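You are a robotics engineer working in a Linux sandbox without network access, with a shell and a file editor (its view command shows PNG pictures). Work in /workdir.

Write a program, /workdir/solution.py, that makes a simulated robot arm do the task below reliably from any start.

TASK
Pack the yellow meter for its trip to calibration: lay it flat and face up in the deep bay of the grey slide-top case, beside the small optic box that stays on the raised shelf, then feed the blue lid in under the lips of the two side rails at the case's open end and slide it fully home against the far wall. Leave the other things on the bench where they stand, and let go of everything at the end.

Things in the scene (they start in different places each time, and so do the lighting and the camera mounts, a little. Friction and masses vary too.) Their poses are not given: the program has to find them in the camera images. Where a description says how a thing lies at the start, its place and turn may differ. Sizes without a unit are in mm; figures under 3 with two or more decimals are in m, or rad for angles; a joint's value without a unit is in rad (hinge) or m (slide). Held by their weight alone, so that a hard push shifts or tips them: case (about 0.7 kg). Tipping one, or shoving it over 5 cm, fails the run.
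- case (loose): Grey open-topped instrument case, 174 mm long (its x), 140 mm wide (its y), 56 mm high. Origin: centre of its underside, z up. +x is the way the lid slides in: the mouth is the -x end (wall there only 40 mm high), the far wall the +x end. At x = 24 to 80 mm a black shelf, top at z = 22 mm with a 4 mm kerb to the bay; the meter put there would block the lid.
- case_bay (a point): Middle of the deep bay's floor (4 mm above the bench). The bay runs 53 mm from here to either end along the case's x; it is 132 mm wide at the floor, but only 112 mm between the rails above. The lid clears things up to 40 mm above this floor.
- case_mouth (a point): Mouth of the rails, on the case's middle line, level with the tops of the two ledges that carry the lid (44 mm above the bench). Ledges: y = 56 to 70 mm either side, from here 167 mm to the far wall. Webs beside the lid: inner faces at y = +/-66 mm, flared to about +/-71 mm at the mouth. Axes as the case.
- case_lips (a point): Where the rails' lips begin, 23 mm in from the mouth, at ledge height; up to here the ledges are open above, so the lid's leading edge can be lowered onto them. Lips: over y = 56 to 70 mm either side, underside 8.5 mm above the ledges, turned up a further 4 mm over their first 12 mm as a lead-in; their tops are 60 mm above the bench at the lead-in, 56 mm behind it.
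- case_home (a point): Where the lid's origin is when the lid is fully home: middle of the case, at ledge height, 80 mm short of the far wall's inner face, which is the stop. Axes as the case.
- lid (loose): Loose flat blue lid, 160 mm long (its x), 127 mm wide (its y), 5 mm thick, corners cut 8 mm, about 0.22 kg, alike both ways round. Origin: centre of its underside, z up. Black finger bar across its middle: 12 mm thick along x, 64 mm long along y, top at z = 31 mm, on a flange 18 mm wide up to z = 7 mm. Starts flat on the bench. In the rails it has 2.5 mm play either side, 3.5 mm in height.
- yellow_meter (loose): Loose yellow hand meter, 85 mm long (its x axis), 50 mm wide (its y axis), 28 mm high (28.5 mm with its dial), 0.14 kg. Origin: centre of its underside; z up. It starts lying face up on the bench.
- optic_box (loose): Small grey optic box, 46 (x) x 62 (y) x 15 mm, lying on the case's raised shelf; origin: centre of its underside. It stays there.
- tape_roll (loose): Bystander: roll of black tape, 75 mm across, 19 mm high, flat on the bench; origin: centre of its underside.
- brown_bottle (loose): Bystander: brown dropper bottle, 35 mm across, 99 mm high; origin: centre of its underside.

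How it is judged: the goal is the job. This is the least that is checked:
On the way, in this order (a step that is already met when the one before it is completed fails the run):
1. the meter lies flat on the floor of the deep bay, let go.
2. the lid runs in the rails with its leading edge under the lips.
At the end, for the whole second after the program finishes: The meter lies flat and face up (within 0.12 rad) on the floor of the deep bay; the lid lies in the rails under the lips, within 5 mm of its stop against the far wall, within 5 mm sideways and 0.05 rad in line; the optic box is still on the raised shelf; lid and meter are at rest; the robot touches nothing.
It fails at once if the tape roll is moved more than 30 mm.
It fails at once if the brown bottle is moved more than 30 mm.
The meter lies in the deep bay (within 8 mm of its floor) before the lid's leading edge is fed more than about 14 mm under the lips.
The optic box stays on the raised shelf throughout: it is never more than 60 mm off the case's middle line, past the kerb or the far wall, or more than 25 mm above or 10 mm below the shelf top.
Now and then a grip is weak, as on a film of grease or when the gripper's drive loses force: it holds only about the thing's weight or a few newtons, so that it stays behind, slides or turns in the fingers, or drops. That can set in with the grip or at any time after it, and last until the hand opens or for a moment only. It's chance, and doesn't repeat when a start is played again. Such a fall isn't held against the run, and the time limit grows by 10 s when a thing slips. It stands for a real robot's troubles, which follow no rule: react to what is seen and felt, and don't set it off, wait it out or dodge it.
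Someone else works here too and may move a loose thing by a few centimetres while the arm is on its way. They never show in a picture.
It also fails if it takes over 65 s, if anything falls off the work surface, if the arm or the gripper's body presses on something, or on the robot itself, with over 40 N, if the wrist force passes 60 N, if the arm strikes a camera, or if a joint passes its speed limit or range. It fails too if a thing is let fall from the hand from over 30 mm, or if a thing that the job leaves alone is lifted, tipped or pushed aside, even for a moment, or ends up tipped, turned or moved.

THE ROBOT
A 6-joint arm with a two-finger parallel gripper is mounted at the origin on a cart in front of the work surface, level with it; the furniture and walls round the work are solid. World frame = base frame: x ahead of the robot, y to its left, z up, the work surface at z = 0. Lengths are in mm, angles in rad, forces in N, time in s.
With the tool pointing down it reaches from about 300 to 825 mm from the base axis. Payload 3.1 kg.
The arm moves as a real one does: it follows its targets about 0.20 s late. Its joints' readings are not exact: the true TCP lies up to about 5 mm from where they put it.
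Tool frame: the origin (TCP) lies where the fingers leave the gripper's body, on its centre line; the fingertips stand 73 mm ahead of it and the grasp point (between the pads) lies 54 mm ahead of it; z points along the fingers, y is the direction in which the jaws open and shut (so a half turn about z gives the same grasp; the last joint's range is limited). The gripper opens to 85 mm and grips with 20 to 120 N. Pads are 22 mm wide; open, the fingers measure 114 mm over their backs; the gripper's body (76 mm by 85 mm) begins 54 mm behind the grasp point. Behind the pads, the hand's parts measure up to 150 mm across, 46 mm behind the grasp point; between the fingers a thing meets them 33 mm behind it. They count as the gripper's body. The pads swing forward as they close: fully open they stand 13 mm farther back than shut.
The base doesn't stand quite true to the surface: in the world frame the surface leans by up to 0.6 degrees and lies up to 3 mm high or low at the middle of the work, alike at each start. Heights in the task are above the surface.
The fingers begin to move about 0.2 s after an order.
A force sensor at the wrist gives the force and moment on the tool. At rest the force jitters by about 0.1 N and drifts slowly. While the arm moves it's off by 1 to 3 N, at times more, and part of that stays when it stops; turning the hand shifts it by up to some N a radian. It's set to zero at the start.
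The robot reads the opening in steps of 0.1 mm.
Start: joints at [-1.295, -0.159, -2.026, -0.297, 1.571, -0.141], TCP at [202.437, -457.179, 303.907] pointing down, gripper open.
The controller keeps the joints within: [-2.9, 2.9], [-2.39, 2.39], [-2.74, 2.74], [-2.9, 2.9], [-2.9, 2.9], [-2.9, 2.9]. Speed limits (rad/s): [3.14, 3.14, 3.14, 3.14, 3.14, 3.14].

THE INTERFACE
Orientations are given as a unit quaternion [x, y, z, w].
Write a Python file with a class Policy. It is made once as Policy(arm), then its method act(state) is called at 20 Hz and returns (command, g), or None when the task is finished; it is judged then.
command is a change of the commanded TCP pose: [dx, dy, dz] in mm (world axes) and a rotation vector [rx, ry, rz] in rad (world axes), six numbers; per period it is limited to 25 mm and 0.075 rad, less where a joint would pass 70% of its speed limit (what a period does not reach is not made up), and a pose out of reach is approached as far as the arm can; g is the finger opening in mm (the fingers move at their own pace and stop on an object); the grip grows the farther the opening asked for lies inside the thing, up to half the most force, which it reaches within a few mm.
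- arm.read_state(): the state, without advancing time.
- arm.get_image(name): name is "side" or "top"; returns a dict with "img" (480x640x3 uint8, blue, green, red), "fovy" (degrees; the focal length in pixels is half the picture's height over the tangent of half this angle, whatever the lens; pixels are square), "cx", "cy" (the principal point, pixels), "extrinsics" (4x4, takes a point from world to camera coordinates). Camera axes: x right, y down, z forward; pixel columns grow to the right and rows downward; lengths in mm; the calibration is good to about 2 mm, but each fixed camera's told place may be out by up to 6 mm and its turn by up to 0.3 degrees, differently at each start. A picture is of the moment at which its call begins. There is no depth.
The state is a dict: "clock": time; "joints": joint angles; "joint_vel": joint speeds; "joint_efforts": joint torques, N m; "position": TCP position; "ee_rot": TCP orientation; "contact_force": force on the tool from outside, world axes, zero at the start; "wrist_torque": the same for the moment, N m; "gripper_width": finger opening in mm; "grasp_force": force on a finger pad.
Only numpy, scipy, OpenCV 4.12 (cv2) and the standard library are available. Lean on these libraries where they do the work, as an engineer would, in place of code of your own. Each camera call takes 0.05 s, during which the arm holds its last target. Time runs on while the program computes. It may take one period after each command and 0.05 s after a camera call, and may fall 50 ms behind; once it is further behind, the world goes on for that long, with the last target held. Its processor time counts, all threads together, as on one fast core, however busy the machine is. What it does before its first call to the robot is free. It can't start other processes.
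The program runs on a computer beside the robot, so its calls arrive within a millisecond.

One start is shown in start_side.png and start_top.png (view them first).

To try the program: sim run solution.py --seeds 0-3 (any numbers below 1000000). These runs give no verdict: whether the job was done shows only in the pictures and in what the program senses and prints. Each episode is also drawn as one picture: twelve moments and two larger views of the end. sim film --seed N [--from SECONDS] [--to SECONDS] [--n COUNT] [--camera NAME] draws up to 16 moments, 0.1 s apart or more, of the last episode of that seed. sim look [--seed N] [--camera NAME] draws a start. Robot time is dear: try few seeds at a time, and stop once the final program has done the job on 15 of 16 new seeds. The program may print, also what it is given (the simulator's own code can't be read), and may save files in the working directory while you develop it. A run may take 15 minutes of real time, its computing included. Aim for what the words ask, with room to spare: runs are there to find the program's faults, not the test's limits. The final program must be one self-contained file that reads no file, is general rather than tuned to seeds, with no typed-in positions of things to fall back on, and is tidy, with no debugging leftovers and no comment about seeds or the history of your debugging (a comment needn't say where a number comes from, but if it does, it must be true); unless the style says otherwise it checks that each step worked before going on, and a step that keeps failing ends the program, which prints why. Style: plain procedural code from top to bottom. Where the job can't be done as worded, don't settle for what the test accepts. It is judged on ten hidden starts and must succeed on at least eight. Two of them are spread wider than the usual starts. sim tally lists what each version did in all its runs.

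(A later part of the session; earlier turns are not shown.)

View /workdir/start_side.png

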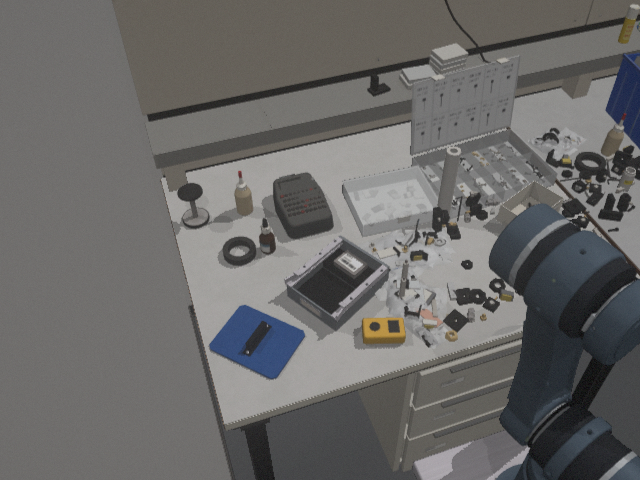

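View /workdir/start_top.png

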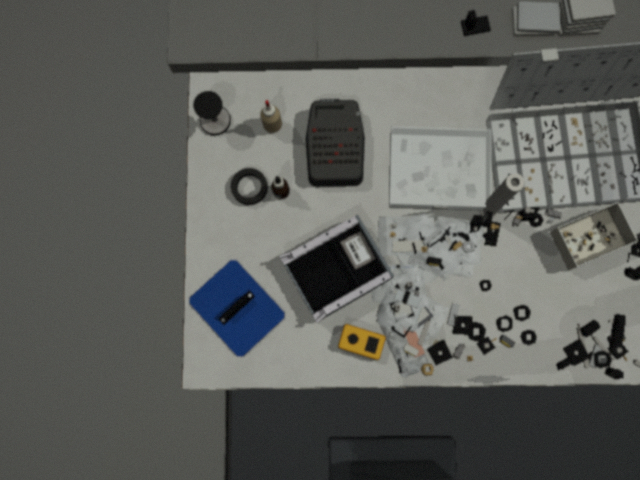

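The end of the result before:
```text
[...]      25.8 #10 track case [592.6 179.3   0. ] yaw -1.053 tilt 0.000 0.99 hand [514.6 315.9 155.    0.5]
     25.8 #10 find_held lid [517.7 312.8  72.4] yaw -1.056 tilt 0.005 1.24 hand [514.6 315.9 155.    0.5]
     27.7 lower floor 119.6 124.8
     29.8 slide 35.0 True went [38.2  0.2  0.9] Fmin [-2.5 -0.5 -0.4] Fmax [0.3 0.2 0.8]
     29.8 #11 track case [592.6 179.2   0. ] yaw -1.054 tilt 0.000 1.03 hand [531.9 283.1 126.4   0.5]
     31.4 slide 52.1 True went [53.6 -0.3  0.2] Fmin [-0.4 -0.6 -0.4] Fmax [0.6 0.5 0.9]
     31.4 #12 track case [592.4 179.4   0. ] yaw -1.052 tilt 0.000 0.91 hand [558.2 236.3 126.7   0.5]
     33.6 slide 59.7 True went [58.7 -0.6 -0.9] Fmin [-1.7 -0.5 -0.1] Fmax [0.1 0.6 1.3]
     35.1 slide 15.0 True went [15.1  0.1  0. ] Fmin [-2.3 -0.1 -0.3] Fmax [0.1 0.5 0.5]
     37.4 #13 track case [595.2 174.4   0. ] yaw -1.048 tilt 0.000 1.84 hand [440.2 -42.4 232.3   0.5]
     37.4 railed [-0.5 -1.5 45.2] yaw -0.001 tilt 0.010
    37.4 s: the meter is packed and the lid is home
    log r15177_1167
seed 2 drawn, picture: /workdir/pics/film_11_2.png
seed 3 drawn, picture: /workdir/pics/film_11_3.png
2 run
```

```bash
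cd /workdir; cat > lg.py <<'E'
import pickle,sys,numpy as np
np.set_printoptions(suppress=True,linewidth=200,precision=2)
log,shots=pickle.load(open('data/%s.pkl'%sys.argv[1],'rb'))
for r in sys.argv[2:]:
  a,b,k=map(float,r.split(',')); print()
  for l in [l for l in log if a<l['clock']<b][::int(k)]:
    C=[s for s in shots if s['st']['clock']<=l['clock']][-1]['poses']['case'][:3,:3]
    print('%.2f'%l['clock'],(l['position']@C).round(1),(l['target'][:3]@C).round(1),'F',(l['contact_force']@C).round(1),(l['wrist_torque']@C).round(2),round(l['gripper_width'],1),round(l['w']),round(l['grasp_force'],1))
E
python3 lg.py r15226_1166 23.3,24.9,1 36.8,38.2,1 58.2,60.2,2 63,67.2,2; python3 lg.py r15177_1167 27.3,30,2 33,35.3,2
```

View /workdir/pics/film_11_2.png

```text

23.31 [-226.9  516.4   75.5] [-226.9  516.8   81.2] F [-2.4 -1.6  0.4] [ 0.02 -0.02  0.03] 48.0 48 0.0
23.36 [-227.   516.4   77. ] [-226.9  516.8   81.2] F [-2.7 -1.7  0.2] [ 0.   -0.02  0.03] 48.0 48 0.0
23.41 [-226.9  516.4   78. ] [-226.9  516.8   81.2] F [-2.5 -1.7  0. ] [ 0.01 -0.02  0.03] 48.0 48 0.0
23.46 [-227.   516.5   78.9] [-226.9  516.8   81.2] F [-2.5 -1.9  0.3] [ 0.01 -0.02  0.02] 48.0 48 0.0
23.51 [-227.   516.5   79.5] [-226.9  516.8   81.2] F [-2.4 -2.   0.3] [-0.   -0.02  0.02] 48.0 48 0.0
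23.56 [-227.   516.5   80. ] [-226.9  516.8   81.2] F [-2.3 -1.7  0.1] [ 0.01 -0.02  0.03] 48.0 48 0.0
23.61 [-227.   516.6   80.3] [-226.9  516.8   81.2] F [-2.5 -1.7  0.1] [ 0.02 -0.01  0.03] 48.0 0 0.0
23.66 [-227.   516.6   80.5] [-226.9  516.8   81.2] F [-2.4 -1.8 -0.1] [ 0.01 -0.01  0.02] 48.0 0 0.0
23.71 [-227.   516.6   80.7] [-226.9  516.8   81.2] F [-2.5 -1.9 -0. ] [ 0.01 -0.01  0.03] 48.0 0 0.0
23.76 [-227.   516.6   80.8] [-226.9  516.8   81.2] F [-2.5 -1.9  0.1] [ 0.01 -0.03  0.02] 48.0 0 0.0
23.81 [-227.   516.6   80.9] [-226.9  516.8   81.2] F [-2.4 -2.1  0.1] [ 0.01 -0.01  0.02] 48.0 0 0.0
23.86 [-227.   516.6   81. ] [-226.9  516.8   81.2] F [-2.4 -1.9  0.1] [ 0.01 -0.02  0.03] 42.1 0 0.0
23.91 [-227.   516.6   81. ] [-226.9  516.8   81.2] F [-2.5 -1.9  0.1] [ 0.01 -0.03  0.03] 34.7 0 0.0
23.96 [-227.   516.6   81. ] [-226.9  516.8   81.2] F [-2.4 -1.8  0.1] [ 0.01 -0.    0.02] 27.3 0 0.0
24.01 [-227.1  516.6   81.1] [-226.9  516.8   81.2] F [-2.7 -1.9 -0.1] [-0.01  0.02  0.02] 19.8 0 0.1
24.06 [-227.1  516.6   81.1] [-226.9  516.8   81.2] F [-2.9 -2.4  0.7] [-0.1   0.05  0.01] 12.2 0 0.3
24.11 [-227.   516.7   81.3] [-226.9  516.8   81.2] F [-2.4 -1.5 -0.1] [-0.13 -0.    0.02] 10.7 0 62.1
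24.16 [-227.1  516.7   81.3] [-226.9  516.8   81.2] F [-2.3 -1.4  0.7] [-0.11 -0.01  0.02] 10.7 0 62.2
24.21 [-227.   516.7   81.3] [-226.9  516.8   82. ] F [-2.2 -2.1  1.8] [-0.24 -0.01  0.02] 10.7 0 62.3
24.26 [-227.   516.7   81.3] [-226.9  516.8   84.4] F [-2.4 -1.7  0.8] [-0.14  0.01 -0.01] 10.7 0 62.2
24.31 [-227.   516.7   81.3] [-226.9  516.8   88.2] F [-2.6 -1.4  0.3] [-0.07  0.05  0.  ] 10.7 0 62.2
24.36 [-226.9  516.4   81.2] [-226.9  516.8   93.4] F [-2.6 -1.9 -1.3] [-0.04  0.04  0.02] 11.4 0 25.1
24.41 [-226.9  516.1   81.9] [-226.9  516.8   99.6] F [-2.3 -2.1 -2.2] [-0.01 -0.02  0.02] 11.6 0 19.1
24.46 [-226.8  516.1   83.8] [-226.9  516.8  106.7] F [-2.2 -1.8 -1.7] [-0.   -0.    0.02] 11.6 0 17.9
24.51 [-226.8  515.9   86.9] [-226.9  516.8  114.2] F [-2.2 -1.8 -1.8] [ 0.   -0.    0.02] 11.6 0 16.1
24.56 [-226.7  515.7   91. ] [-226.9  516.8  121.9] F [-1.7 -1.5 -1.3] [ 0.04 -0.01  0.02] 11.6 0 13.9
24.61 [-226.6  515.4   95.9] [-226.9  516.8  129.5] F [-2.4 -1.4 -1.7] [ 0.06 -0.02  0.03] 11.6 0 11.0
24.66 [-226.4  514.8  101.4] [-226.9  516.8  136.5] F [-2.2 -1.3 -1.1] [ 0.07 -0.02  0.02] 10.8 0 11.5
24.71 [-226.3  514.2  107.5] [-226.9  516.8  137.8] F [-1.9 -2.7 -1. ] [-0.01 -0.01  0.02] 2.7 19 0.0
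24.76 [-226.3  514.3  114.4] [-226.9  516.8  141.2] F [-2.4 -1.7 -0.9] [ 0.01 -0.02  0.03] 0.1 19 0.0
24.81 [-226.5  514.6  121.4] [-226.9  516.8  145.3] F [-3.1 -1.6  0.2] [ 0.01 -0.    0.03] 0.0 19 0.0
24.86 [-226.5  514.8  127.1] [-226.9  516.8  148.7] F [-2.6 -1.8  0.5] [ 0.03 -0.01  0.01] 0.0 19 0.0

36.83 [-180.   616.5  153.9] [-178.3  616.6  155. ] F [-2.1  0.1 -2. ] [ 0.02 -0.01  0.  ] 10.7 0 61.8
36.88 [-179.6  616.5  154.2] [-178.3  616.6  155. ] F [-1.9  0.1 -2.2] [-0.01 -0.02  0.  ] 10.7 0 61.8
36.92 [-180.8  616.   154.4] [-179.9  616.2  155. ] F [-2.  -0.1 -2. ] [-0.   -0.02  0.  ] 10.7 0 61.7
37.12 [-180.1  616.1  154.8] [-180.   616.3  155. ] F [-2.1  0.1 -2. ] [ 0.01 -0.02 -0.01] 10.7 0 61.7
37.17 [-180.   616.1  154.9] [-180.   616.4  155. ] F [-2.1 -0.  -2.1] [-0.01 -0.02 -0.01] 10.7 0 61.7
37.23 [-179.9  616.2  154.9] [-180.1  616.5  155. ] F [-2.1  0.  -2.1] [ 0.01 -0.02 -0.01] 10.7 0 61.7
37.27 [-179.9  616.2  154.9] [-180.1  616.5  155. ] F [-2.2  0.1 -2.1] [ 0.01 -0.03 -0.  ] 10.7 0 61.7
37.33 [-179.9  616.2  154.9] [-180.1  616.5  153. ] F [-2.2  0.1 -2.1] [-0.   -0.02 -0.  ] 10.7 0 61.7
37.38 [-179.9  616.2  154.9] [-180.1  616.5  151. ] F [-2.3 -0.  -2.1] [ 0.01 -0.01  0.01] 10.7 0 61.7
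37.42 [-179.9  616.2  154.9] [-180.1  616.5  149. ] F [-2.2 -0.3 -2.5] [-0.04 -0.02 -0.  ] 10.7 0 61.7
37.48 [-180.1  616.4  155.3] [-180.1  616.5  147. ] F [-2.  -0.1 -2.4] [-0.01 -0.02  0.01] 10.7 0 61.7
37.52 [-180.2  617.   156. ] [-180.1  616.5  145. ] F [-2.2 -0.2 -1.8] [-0.01 -0.01  0.  ] 10.7 0 61.7
37.58 [-180.2  617.5  156.4] [-180.1  616.5  156.9] F [-1.8  0.3 -0.8] [ 0.02 -0.01  0.  ] 10.7 0 61.7
37.62 [-180.3  617.6  155. ] [-180.4  616.9  156.9] F [-2.   0.3 -0.9] [ 0.04 -0.01 -0.01] 10.7 0 61.7
37.67 [-180.   616.8  152.6] [-181.1  617.8  156.9] F [-2.  -0.9 -4.1] [-0.08 -0.04  0.  ] 10.7 0 61.7
37.73 [-180.1  617.2  153.6] [-181.9  619.   156.9] F [-2.3  0.  -2. ] [ 0.04 -0.   -0.01] 10.7 0 61.7
37.77 [-180.1  617.   153.6] [-182.6  619.9  156.9] F [-2.2  1.1 -0.1] [0.09 0.   0.01] 10.7 0 61.7
37.83 [-179.8  615.3  150.7] [-182.8  620.2  156.9] F [-1.7 -0.4 -4.1] [-0.09 -0.04  0.  ] 10.7 0 61.7
37.88 [-179.8  615.3  150.9] [-182.8  620.2  156.9] F [-1.7 -1.3 -2.5] [-0.09 -0.04  0.  ] 10.7 0 61.7
37.92 [-180.1  616.9  153.1] [-182.8  620.2  156.9] F [-1.8 -0.4 -1.6] [ 0.   -0.02 -0.  ] 10.7 0 61.7
37.98 [-180.2  618.3  154.9] [-182.8  620.2  156.9] F [-2.1  0.2 -1.2] [ 0.04 -0.01 -0.02] 10.7 0 61.7
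38.02 [-180.5  619.1  155.9] [-182.8  620.2  156.9] F [-1.9 -0.1 -1.7] [ 0.02  0.   -0.01] 10.7 0 61.7
38.08 [-180.5  619.6  156.6] [-182.8  620.2  156.9] F [-1.9  0.1 -2. ] [ 0.02 -0.03  0.  ] 10.7 0 61.7
38.12 [-180.6  620.   157.1] [-182.8  620.2  156.9] F [-1.8  0.  -2.1] [ 0.01 -0.03 -0.02] 10.7 0 61.7
38.17 [-180.9  620.2  157.5] [-182.8  620.2  156.9] F [-1.9  0.1 -2.3] [-0.   -0.03 -0.  ] 10.7 0 61.7

58.25 [-180.   617.   146.7] [-180.   616.7  135. ] F [-1.5 -0.1 -2.3] [-0.01 -0.03  0.  ] 10.7 0 61.7
58.35 [-180.   616.9  141.7] [-180.   616.7  132.4] F [-2.3 -0.3 -1.6] [ 0.   -0.02  0.01] 10.7 0 61.7
58.45 [-180.   616.8  137.2] [-180.   616.7  131.2] F [-1.8  0.2 -1.8] [ 0.   -0.01 -0.01] 10.7 0 61.7
58.55 [-179.9  616.7  134. ] [-180.   616.7  130. ] F [-2.1 -0.1 -1.9] [ 0.   -0.01 -0.  ] 10.7 0 61.7
58.65 [-180.   616.8  132.2] [-180.   616.7  128.8] F [-2.2  0.  -1.9] [ 0.   -0.02  0.01] 10.7 0 61.7
58.75 [-180.   616.8  130.7] [-180.   616.7  127.6] F [-2.2 -0.3 -1.9] [ 0.   -0.02 -0.  ] 10.7 0 61.7
58.85 [-180.   616.8  129.4] [-180.   616.7  126.4] F [-2.5 -0.  -2.1] [-0.   -0.02  0.  ] 10.7 0 61.7
58.95 [-180.   616.8  128.1] [-180.   616.7  125.2] F [-2.5 -0.  -2.1] [-0.   -0.02 -0.01] 10.7 0 61.7
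59.05 [-180.   616.8  126.9] [-180.   616.7  124. ] F [-2.1  0.  -2.1] [-0.   -0.02 -0.01] 10.7 0 61.7
59.15 [-180.   616.8  125.6] [-180.   616.7  122.8] F [-2.3 -0.1 -2.1] [-0.   -0.02 -0.  ] 10.7 0 61.7
59.25 [-180.  617.  125.] [-180.   616.7  125.7] F [-2.3 -0.3  0.9] [-0.19 -0.18 -0.04] 10.7 0 62.1
59.35 [-180.   617.1  124.9] [-180.   616.7  126.4] F [-2.4 -0.4  1.3] [-0.18 -0.16 -0.02] 10.7 0 62.1
59.45 [-180.   617.1  124.9] [-180.   616.7  126.8] F [-2.3 -0.2  1.1] [-0.15 -0.21 -0.03] 10.7 0 62.1
59.55 [-180.   617.1  124.9] [-180.   616.7  126.8] F [-2.2 -0.2  0.9] [-0.14 -0.22 -0.02] 10.7 0 62.1
59.65 [-180.   616.9  124.7] [-180.   616.7  126.8] F [-2.5  0.7  2.7] [ 0.11 -0.25  0.04] 10.7 0 62.4
59.75 [-179.9  616.7  124.6] [-180.   616.7  126.8] F [-2.4  0.8  3. ] [ 0.18 -0.3   0.06] 10.7 0 62.5
59.85 [-179.8  616.5  124.8] [-180.   616.7  126.8] F [-2.   0.6  1.5] [ 0.18 -0.27  0.04] 10.7 0 62.2
59.95 [-179.8  616.3  125. ] [-180.   616.7  126.8] F [-2.1  0.4 -0. ] [ 0.14 -0.19  0.02] 10.7 0 62.0
60.05 [-179.8  616.2  125.1] [-180.   616.7  126.8] F [-2.2  0.1 -1.3] [ 0.09 -0.1  -0.  ] 10.7 0 61.8
60.15 [-179.8  616.2  125.3] [-180.   616.7  126.8] F [-2.2 -0.2 -2. ] [ 0.01 -0.02  0.  ] 10.7 0 61.7

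63.05 [-84.9 618.1 126.8] [-90.2 617.4 126.8] F [-1.7  0.6 -2. ] [ 0.02 -0.09 -0.01] 10.7 18 61.7
63.25 [-86.8 617.9 126.7] [-90.2 617.4 126.8] F [-2.1 -0.1 -2.2] [-0.   -0.02 -0.01] 10.7 18 61.7
63.35 [-88.  617.8 126.8] [-90.2 617.4 126.8] F [-2.1 -0.2 -2.1] [-0. -0.  0.] 10.7 18 61.7
63.45 [-89.  617.8 127.4] [-90.2 617.4 126.8] F [-1.9  0.   0.4] [-0.02 -0.02 -0.01] 17.9 18 0.0
63.55 [-89.8 617.7 127.5] [-89.6 617.4 126.8] F [-1.9  0.3 -0. ] [-0.01 -0.   -0.  ] 17.9 18 0.0
63.65 [-90.1 617.7 127.6] [-86.5 617.4 126.8] F [-2.1  0.1  0. ] [-0.01 -0.    0.  ] 17.9 18 0.0
63.75 [-90.  617.6 127.6] [-81.5 617.4 126.8] F [-1.9  0.1  0. ] [-0.01 -0.02 -0.01] 17.9 18 0.0
63.85 [-89.7 617.1 127.2] [-76.5 617.4 126.8] F [-2.3  0.  -0.2] [ 0.    0.01 -0.  ] 17.9 18 0.0
63.95 [-87.9 616.7 127. ] [-71.5 617.3 126.8] F [-2.5  0.  -0. ] [-0.02 -0.   -0.01] 17.9 18 0.0
64.05 [-84.5 616.6 126.9] [-66.5 617.3 126.8] F [-1.8 -0.1 -0.2] [-0.01 -0.04  0.  ] 17.9 18 0.0
64.15 [-77.4 616.9 127. ] [-61.5 617.3 126.8] F [-2.2 -0.   0.1] [-0.01  0.04 -0.01] 17.9 18 0.2
64.25 [-70.4 617.2 127. ] [-56.5 617.3 126.8] F [-3.   0.1  0.3] [-0.01  0.08  0.01] 17.9 18 0.2
64.35 [-64.3 617.3 126.9] [-51.5 617.3 126.8] F [-3.  -0.4  0.1] [-0.    0.07 -0.  ] 17.9 18 0.2
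64.45 [-58.7 617.3 126.9] [-46.5 617.3 126.8] F [-2.7  0.1  0.6] [0.   0.08 0.01] 17.9 18 0.2
64.55 [-53.4 617.3 126.9] [-41.5 617.2 126.8] F [-2.7 -0.3  0.2] [-0.    0.07 -0.  ] 17.9 18 0.3
64.65 [-48.3 617.3 126.8] [-36.5 617.2 126.8] F [-2.9  0.2  0.2] [ 0.    0.08 -0.01] 17.9 18 0.3
64.75 [-43.3 617.3 126.8] [-31.5 617.2 126.8] F [-2.8  0.1  0.5] [ 0.    0.07 -0.  ] 17.9 18 0.3
64.85 [-38.3 617.2 126.8] [-30.2 617.2 126.8] F [-3.2  0.1  0.6] [ 0.    0.08 -0.  ] 17.9 18 0.3
64.95 [-33.8 617.2 126.8] [-30.2 617.2 126.8] F [-2.6 -0.2  0.4] [-0.01  0.05 -0.01] 17.9 18 0.2
65.05 [-31.3 617.2 126.8] [-30.2 617.2 126.8] F [-2.4 -0.1  0.3] [-0.01  0.05  0.01] 17.9 18 0.2
65.15 [-30.5 617.2 126.8] [-30.2 617.2 126.8] F [-2.8 -0.   0.2] [0.01 0.08 0.  ] 17.9 18 0.2
65.25 [-30.3 617.2 126.8] [-30.  617.2 126.8] F [-2.9  0.   0.2] [0.02 0.08 0.01] 17.9 18 0.2
65.35 [-30.3 617.2 126.8] [-29.1 617.2 126.8] F [-3.  -0.   0.2] [0.01 0.07 0.01] 17.9 18 0.2
65.45 [-30.  617.2 126.8] [-27.6 617.2 126.8] F [-2.6 -0.1  0.2] [ 0.01  0.08 -0.01] 17.9 18 0.2
65.55 [-29.6 617.1 126.8] [-26.1 617.2 126.8] F [-2.9 -0.2  0.3] [-0.01  0.08 -0.  ] 17.9 18 0.3
65.65 [-28.4 617.1 126.8] [-24.6 617.2 126.8] F [-2.9 -0.   0.4] [-0.    0.08 -0.  ] 17.9 18 0.3
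65.75 [-26.8 617.1 126.7] [-23.1 617.2 126.8] F [-3.   0.5  0.5] [0.   0.08 0.  ] 17.9 18 0.3
65.85 [-25.1 617.1 126.7] [-21.6 617.2 126.8] F [-2.7  0.2  0.4] [ 0.    0.09 -0.  ] 17.9 18 0.3
65.95 [-23.6 617.1 126.7] [-20.1 617.2 126.8] F [-2.7  0.4  0.3] [-0.01  0.09  0.  ] 17.9 18 0.3
66.05 [-22.  617.1 126.7] [-18.6 617.2 126.8] F [-2.7  0.1 -0.5] [-0.01  0.07 -0.01] 17.9 18 0.2
66.15 [-20.6 617.2 126.7] [-17.1 617.1 126.8] F [-3.5  0.5  0.1] [ 0.04  0.2  -0.  ] 17.9 18 0.6
66.25 [-19.9 617.2 126.7] [-15.6 617.1 126.8] F [-5.3 -0.   0.5] [-0.    0.54 -0.03] 18.1 18 1.4
66.35 [-18.2 617.1 126.8] [-15.2 617.1 126.8] F [-4.8  0.1 -0.1] [ 0.02  0.43 -0.02] 18.1 18 1.2
66.45 [-16.6 617.1 126.7] [-15.2 617.1 126.8] F [-4.4 -0.2 -0.4] [ 0.01  0.42 -0.02] 18.1 18 1.2
66.55 [-15.8 617.1 126.8] [-15.2 617.1 126.8] F [-4.6 -0.  -0.1] [-0.01  0.42 -0.02] 18.1 18 1.2
66.65 [-15.4 617.1 126.7] [-15.2 617.1 126.8] F [-4.7 -0.  -0.3] [-0.02  0.43 -0.01] 18.1 18 1.2
66.75 [-15.3 617.1 126.8] [-15.4 617.1 126.8] F [-4.8 -0.  -0.2] [-0.01  0.44 -0.02] 18.1 18 1.2
66.85 [-15.3 617.1 126.8] [-16.5 617.1 126.8] F [-4.8 -0.1 -0.2] [-0.03  0.45 -0.02] 18.1 18 1.2
66.95 [-15.3 617.1 126.8] [-17.2 617.1 126.8] F [-4.8 -0.1 -0.4] [-0.02  0.43 -0.03] 18.1 18 1.2
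67.05 [-15.3 617.1 126.7] [-17.2 617.1 126.8] F [-4.8 -0.1 -0.3] [-0.03  0.43 -0.03] 18.1 36 1.2
67.15 [-15.3 617.1 126.8] [-17.2 617.1 126.8] F [-4.8 -0.  -0.3] [-0.02  0.43 -0.02] 18.1 36 1.2

27.33 [-21.3 602.6 128.1] [-21.4 602.6 125.2] F [-0.8 -1.8 -2.8] [-0.03  0.01  0.01] 10.5 0 61.9
27.43 [-21.3 602.6 126.9] [-21.4 602.6 124. ] F [-0.8 -1.9 -3. ] [-0.03  0.01  0.  ] 10.5 0 61.9
27.53 [-21.3 602.6 125.7] [-21.4 602.6 122.8] F [-0.8 -1.8 -3. ] [-0.04  0.02  0.  ] 10.5 0 61.9
27.63 [-21.2 602.8 124.8] [-21.4 602.6 125.3] F [-0.8 -1.8 -1.4] [-0.07 -0.03 -0.01] 10.5 0 62.2
27.73 [-20.5 603.  124.4] [-21.4 602.6 125.7] F [-1.  -1.5  0.3] [-0.02 -0.13  0.02] 10.5 0 62.4
27.83 [-20.6 603.  124.5] [-21.4 602.6 126.4] F [-0.1 -1.9  0.3] [-0.1  -0.31 -0.02] 10.5 0 62.4
27.93 [-20.8 603.1 124.5] [-21.4 602.6 126.5] F [ 0.1 -1.8  0.6] [-0.12 -0.36 -0.01] 10.5 0 62.5
28.03 [-21.  602.8 124.3] [-21.4 602.6 126.5] F [-0.6 -0.8  2.7] [ 0.18 -0.44  0.06] 10.5 0 62.8
28.13 [-21.1 602.5 124.4] [-21.4 602.6 126.5] F [-0.2 -1.   1.6] [ 0.16 -0.42  0.05] 10.5 0 62.7
28.23 [-21.3 602.3 124.7] [-21.4 602.6 126.5] F [-0.2 -1.5  0.2] [ 0.15 -0.28  0.02] 10.5 0 62.5
28.33 [-21.4 602.1 124.9] [-21.4 602.6 126.5] F [-0.6 -1.7 -0.8] [ 0.11 -0.15  0.01] 10.5 0 62.3
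28.43 [-21.5 602.1 125.1] [-21.4 602.6 126.5] F [-0.6 -1.5 -1.8] [ 0.06 -0.08  0.01] 10.5 0 62.1
28.53 [-21.5 602.  125.2] [-21.4 602.6 126.5] F [-0.7 -1.6 -2.6] [-0.   -0.03  0.  ] 10.5 0 62.0
28.63 [-21.5 602.  125.4] [-21.4 602.6 126.5] F [-0.7 -1.8 -3.1] [-0.02  0.01 -0.  ] 10.5 0 61.9
28.73 [-21.5 602.1 125.6] [-19.5 602.6 126.5] F [-0.7 -1.6 -2.8] [-0.03  0.02 -0.01] 10.5 0 61.9
28.83 [-21.5 602.1 125.8] [-15.1 602.6 126.5] F [-0.9 -1.7 -2.9] [-0.03  0.01 -0.  ] 10.5 0 61.9
28.93 [-21.5 602.1 126. ] [-10.1 602.6 126.5] F [-1.1 -1.8 -3. ] [-0.03  0.04 -0.  ] 10.5 0 61.9
29.03 [-20.4 602.2 126.2] [ -5.1 602.6 126.5] F [-0.9 -1.8 -2.9] [-0.03  0.03  0.01] 10.5 0 61.9
29.13 [-17.9 602.3 126.3] [ -0.1 602.6 126.5] F [-1.1 -1.8 -3. ] [-0.02  0.03  0.01] 10.5 0 61.9
29.23 [-13.1 602.6 126.4] [  4.9 602.6 126.5] F [-3.3 -1.5 -2.7] [0.02 0.37 0.01] 10.5 0 61.9
29.33 [ -5.2 602.6 126.5] [  9.9 602.6 126.5] F [-0.5 -1.9 -2.1] [-0.03  0.04 -0.01] 10.5 0 61.9
29.43 [  1.8 602.6 126.4] [ 13.6 602.6 126.5] F [-0.8 -1.5 -2.5] [-0.03 -0.01  0.01] 10.5 0 61.9
29.53 [  7.8 602.6 126.4] [ 13.6 602.6 126.5] F [-1.  -2.1 -2.8] [-0.01 -0.    0.01] 10.5 0 61.9
29.63 [ 13.  602.5 126.4] [ 13.6 602.6 126.5] F [-0.8 -1.6 -3.2] [-0.03  0.02  0.  ] 10.5 0 61.9
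29.73 [ 17.5 602.4 126.5] [ 13.6 602.6 126.5] F [-0.5 -1.5 -2.9] [-0.03 -0.01 -0.  ] 10.5 0 61.9
29.83 [ 17.  602.3 126.4] [ 14.6 602.6 126.5] F [-1.  -1.9 -3. ] [-0.05  0.03  0.  ] 10.5 0 61.9

33.03 [107.8 602.7 126.5] [119.6 602.7 126.5] F [-1.5 -1.9  0.4] [-0.03  0.14  0.01] 17.9 18 0.3
33.13 [112.7 602.7 126.5] [124.6 602.7 126.5] F [-1.6 -2.1  0.8] [-0.03  0.14 -0.01] 17.9 18 0.3
33.23 [117.7 602.7 126.5] [125.6 602.7 126.5] F [-1.4 -1.8  0.5] [-0.03  0.14  0.01] 17.9 18 0.3
33.33 [122.1 602.7 126.5] [125.6 602.7 126.5] F [-0.7 -2.1  0.8] [-0.03  0.11  0.01] 17.9 18 0.3
33.43 [124.3 602.6 126.5] [125.6 602.7 126.5] F [-1.3 -1.8  0.3] [-0.04  0.12 -0.01] 17.9 18 0.3
33.53 [125.1 602.7 126.5] [125.6 602.7 126.5] F [-1.4 -1.8  0.6] [-0.04  0.14  0.01] 17.9 18 0.3
33.63 [125.4 602.7 126.5] [126.1 602.7 126.5] F [-1.7 -1.8  0.3] [-0.05  0.14  0.  ] 17.9 18 0.3
33.73 [125.5 602.7 126.5] [127.5 602.7 126.5] F [-1.7 -1.9  0.4] [-0.04  0.14  0.  ] 17.9 18 0.3
33.83 [126.  602.7 126.5] [129.  602.7 126.5] F [-1.8 -1.6  0.5] [-0.03  0.14 -0.  ] 17.9 18 0.3
33.93 [127.1 602.7 126.5] [130.5 602.7 126.5] F [-1.7 -1.8  0.2] [-0.02  0.14  0.  ] 17.9 18 0.3
34.03 [128.5 602.7 126.5] [132.  602.7 126.5] F [-1.4 -1.8  0.4] [-0.03  0.14  0.  ] 17.9 18 0.3
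34.13 [130.  602.7 126.5] [133.5 602.7 126.5] F [-1.4 -1.8  0.3] [-0.03  0.15 -0.  ] 17.9 18 0.3
34.23 [131.4 602.7 126.5] [135.  602.7 126.5] F [-1.5 -1.7  0.2] [-0.03  0.14 -0.01] 17.9 18 0.3
34.33 [132.9 602.7 126.5] [136.5 602.7 126.5] F [-1.5 -1.4  0.3] [-0.03  0.12 -0.01] 17.9 18 0.3
34.43 [134.4 602.7 126.5] [138.  602.7 126.5] F [-1.6 -2.   0.3] [-0.04  0.14  0.  ] 17.9 18 0.3
34.53 [135.3 602.8 126.5] [139.5 602.7 126.5] F [-3.5 -1.7  0.8] [-0.07  0.48 -0.01] 18.1 18 1.2
34.63 [136.7 602.8 126.5] [140.6 602.7 126.5] F [-3.5 -1.6  0.4] [-0.03  0.48 -0.02] 18.1 18 1.3
34.73 [138.4 602.8 126.5] [140.6 602.7 126.5] F [-3.3 -1.7  0.5] [-0.03  0.51 -0.02] 18.1 18 1.3
34.83 [139.6 602.8 126.5] [140.6 602.7 126.5] F [-3.5 -1.7  0.7] [-0.02  0.47 -0.  ] 18.1 18 1.3
34.93 [140.1 602.8 126.5] [140.6 602.7 126.5] F [-3.5 -1.7  0.9] [-0.03  0.51 -0.01] 18.1 18 1.3
35.03 [140.3 602.8 126.5] [140.6 602.7 126.5] F [-3.7 -1.8  0.7] [-0.03  0.53 -0.02] 18.1 18 1.4
35.13 [140.4 602.8 126.5] [139.9 602.7 126.5] F [-3.7 -1.7  0.7] [-0.03  0.53 -0.  ] 18.1 18 1.4
35.23 [140.4 602.8 126.5] [138.8 602.7 126.5] F [-3.6 -1.7  0.7] [-0.03  0.52 -0.01] 18.1 18 1.4
```

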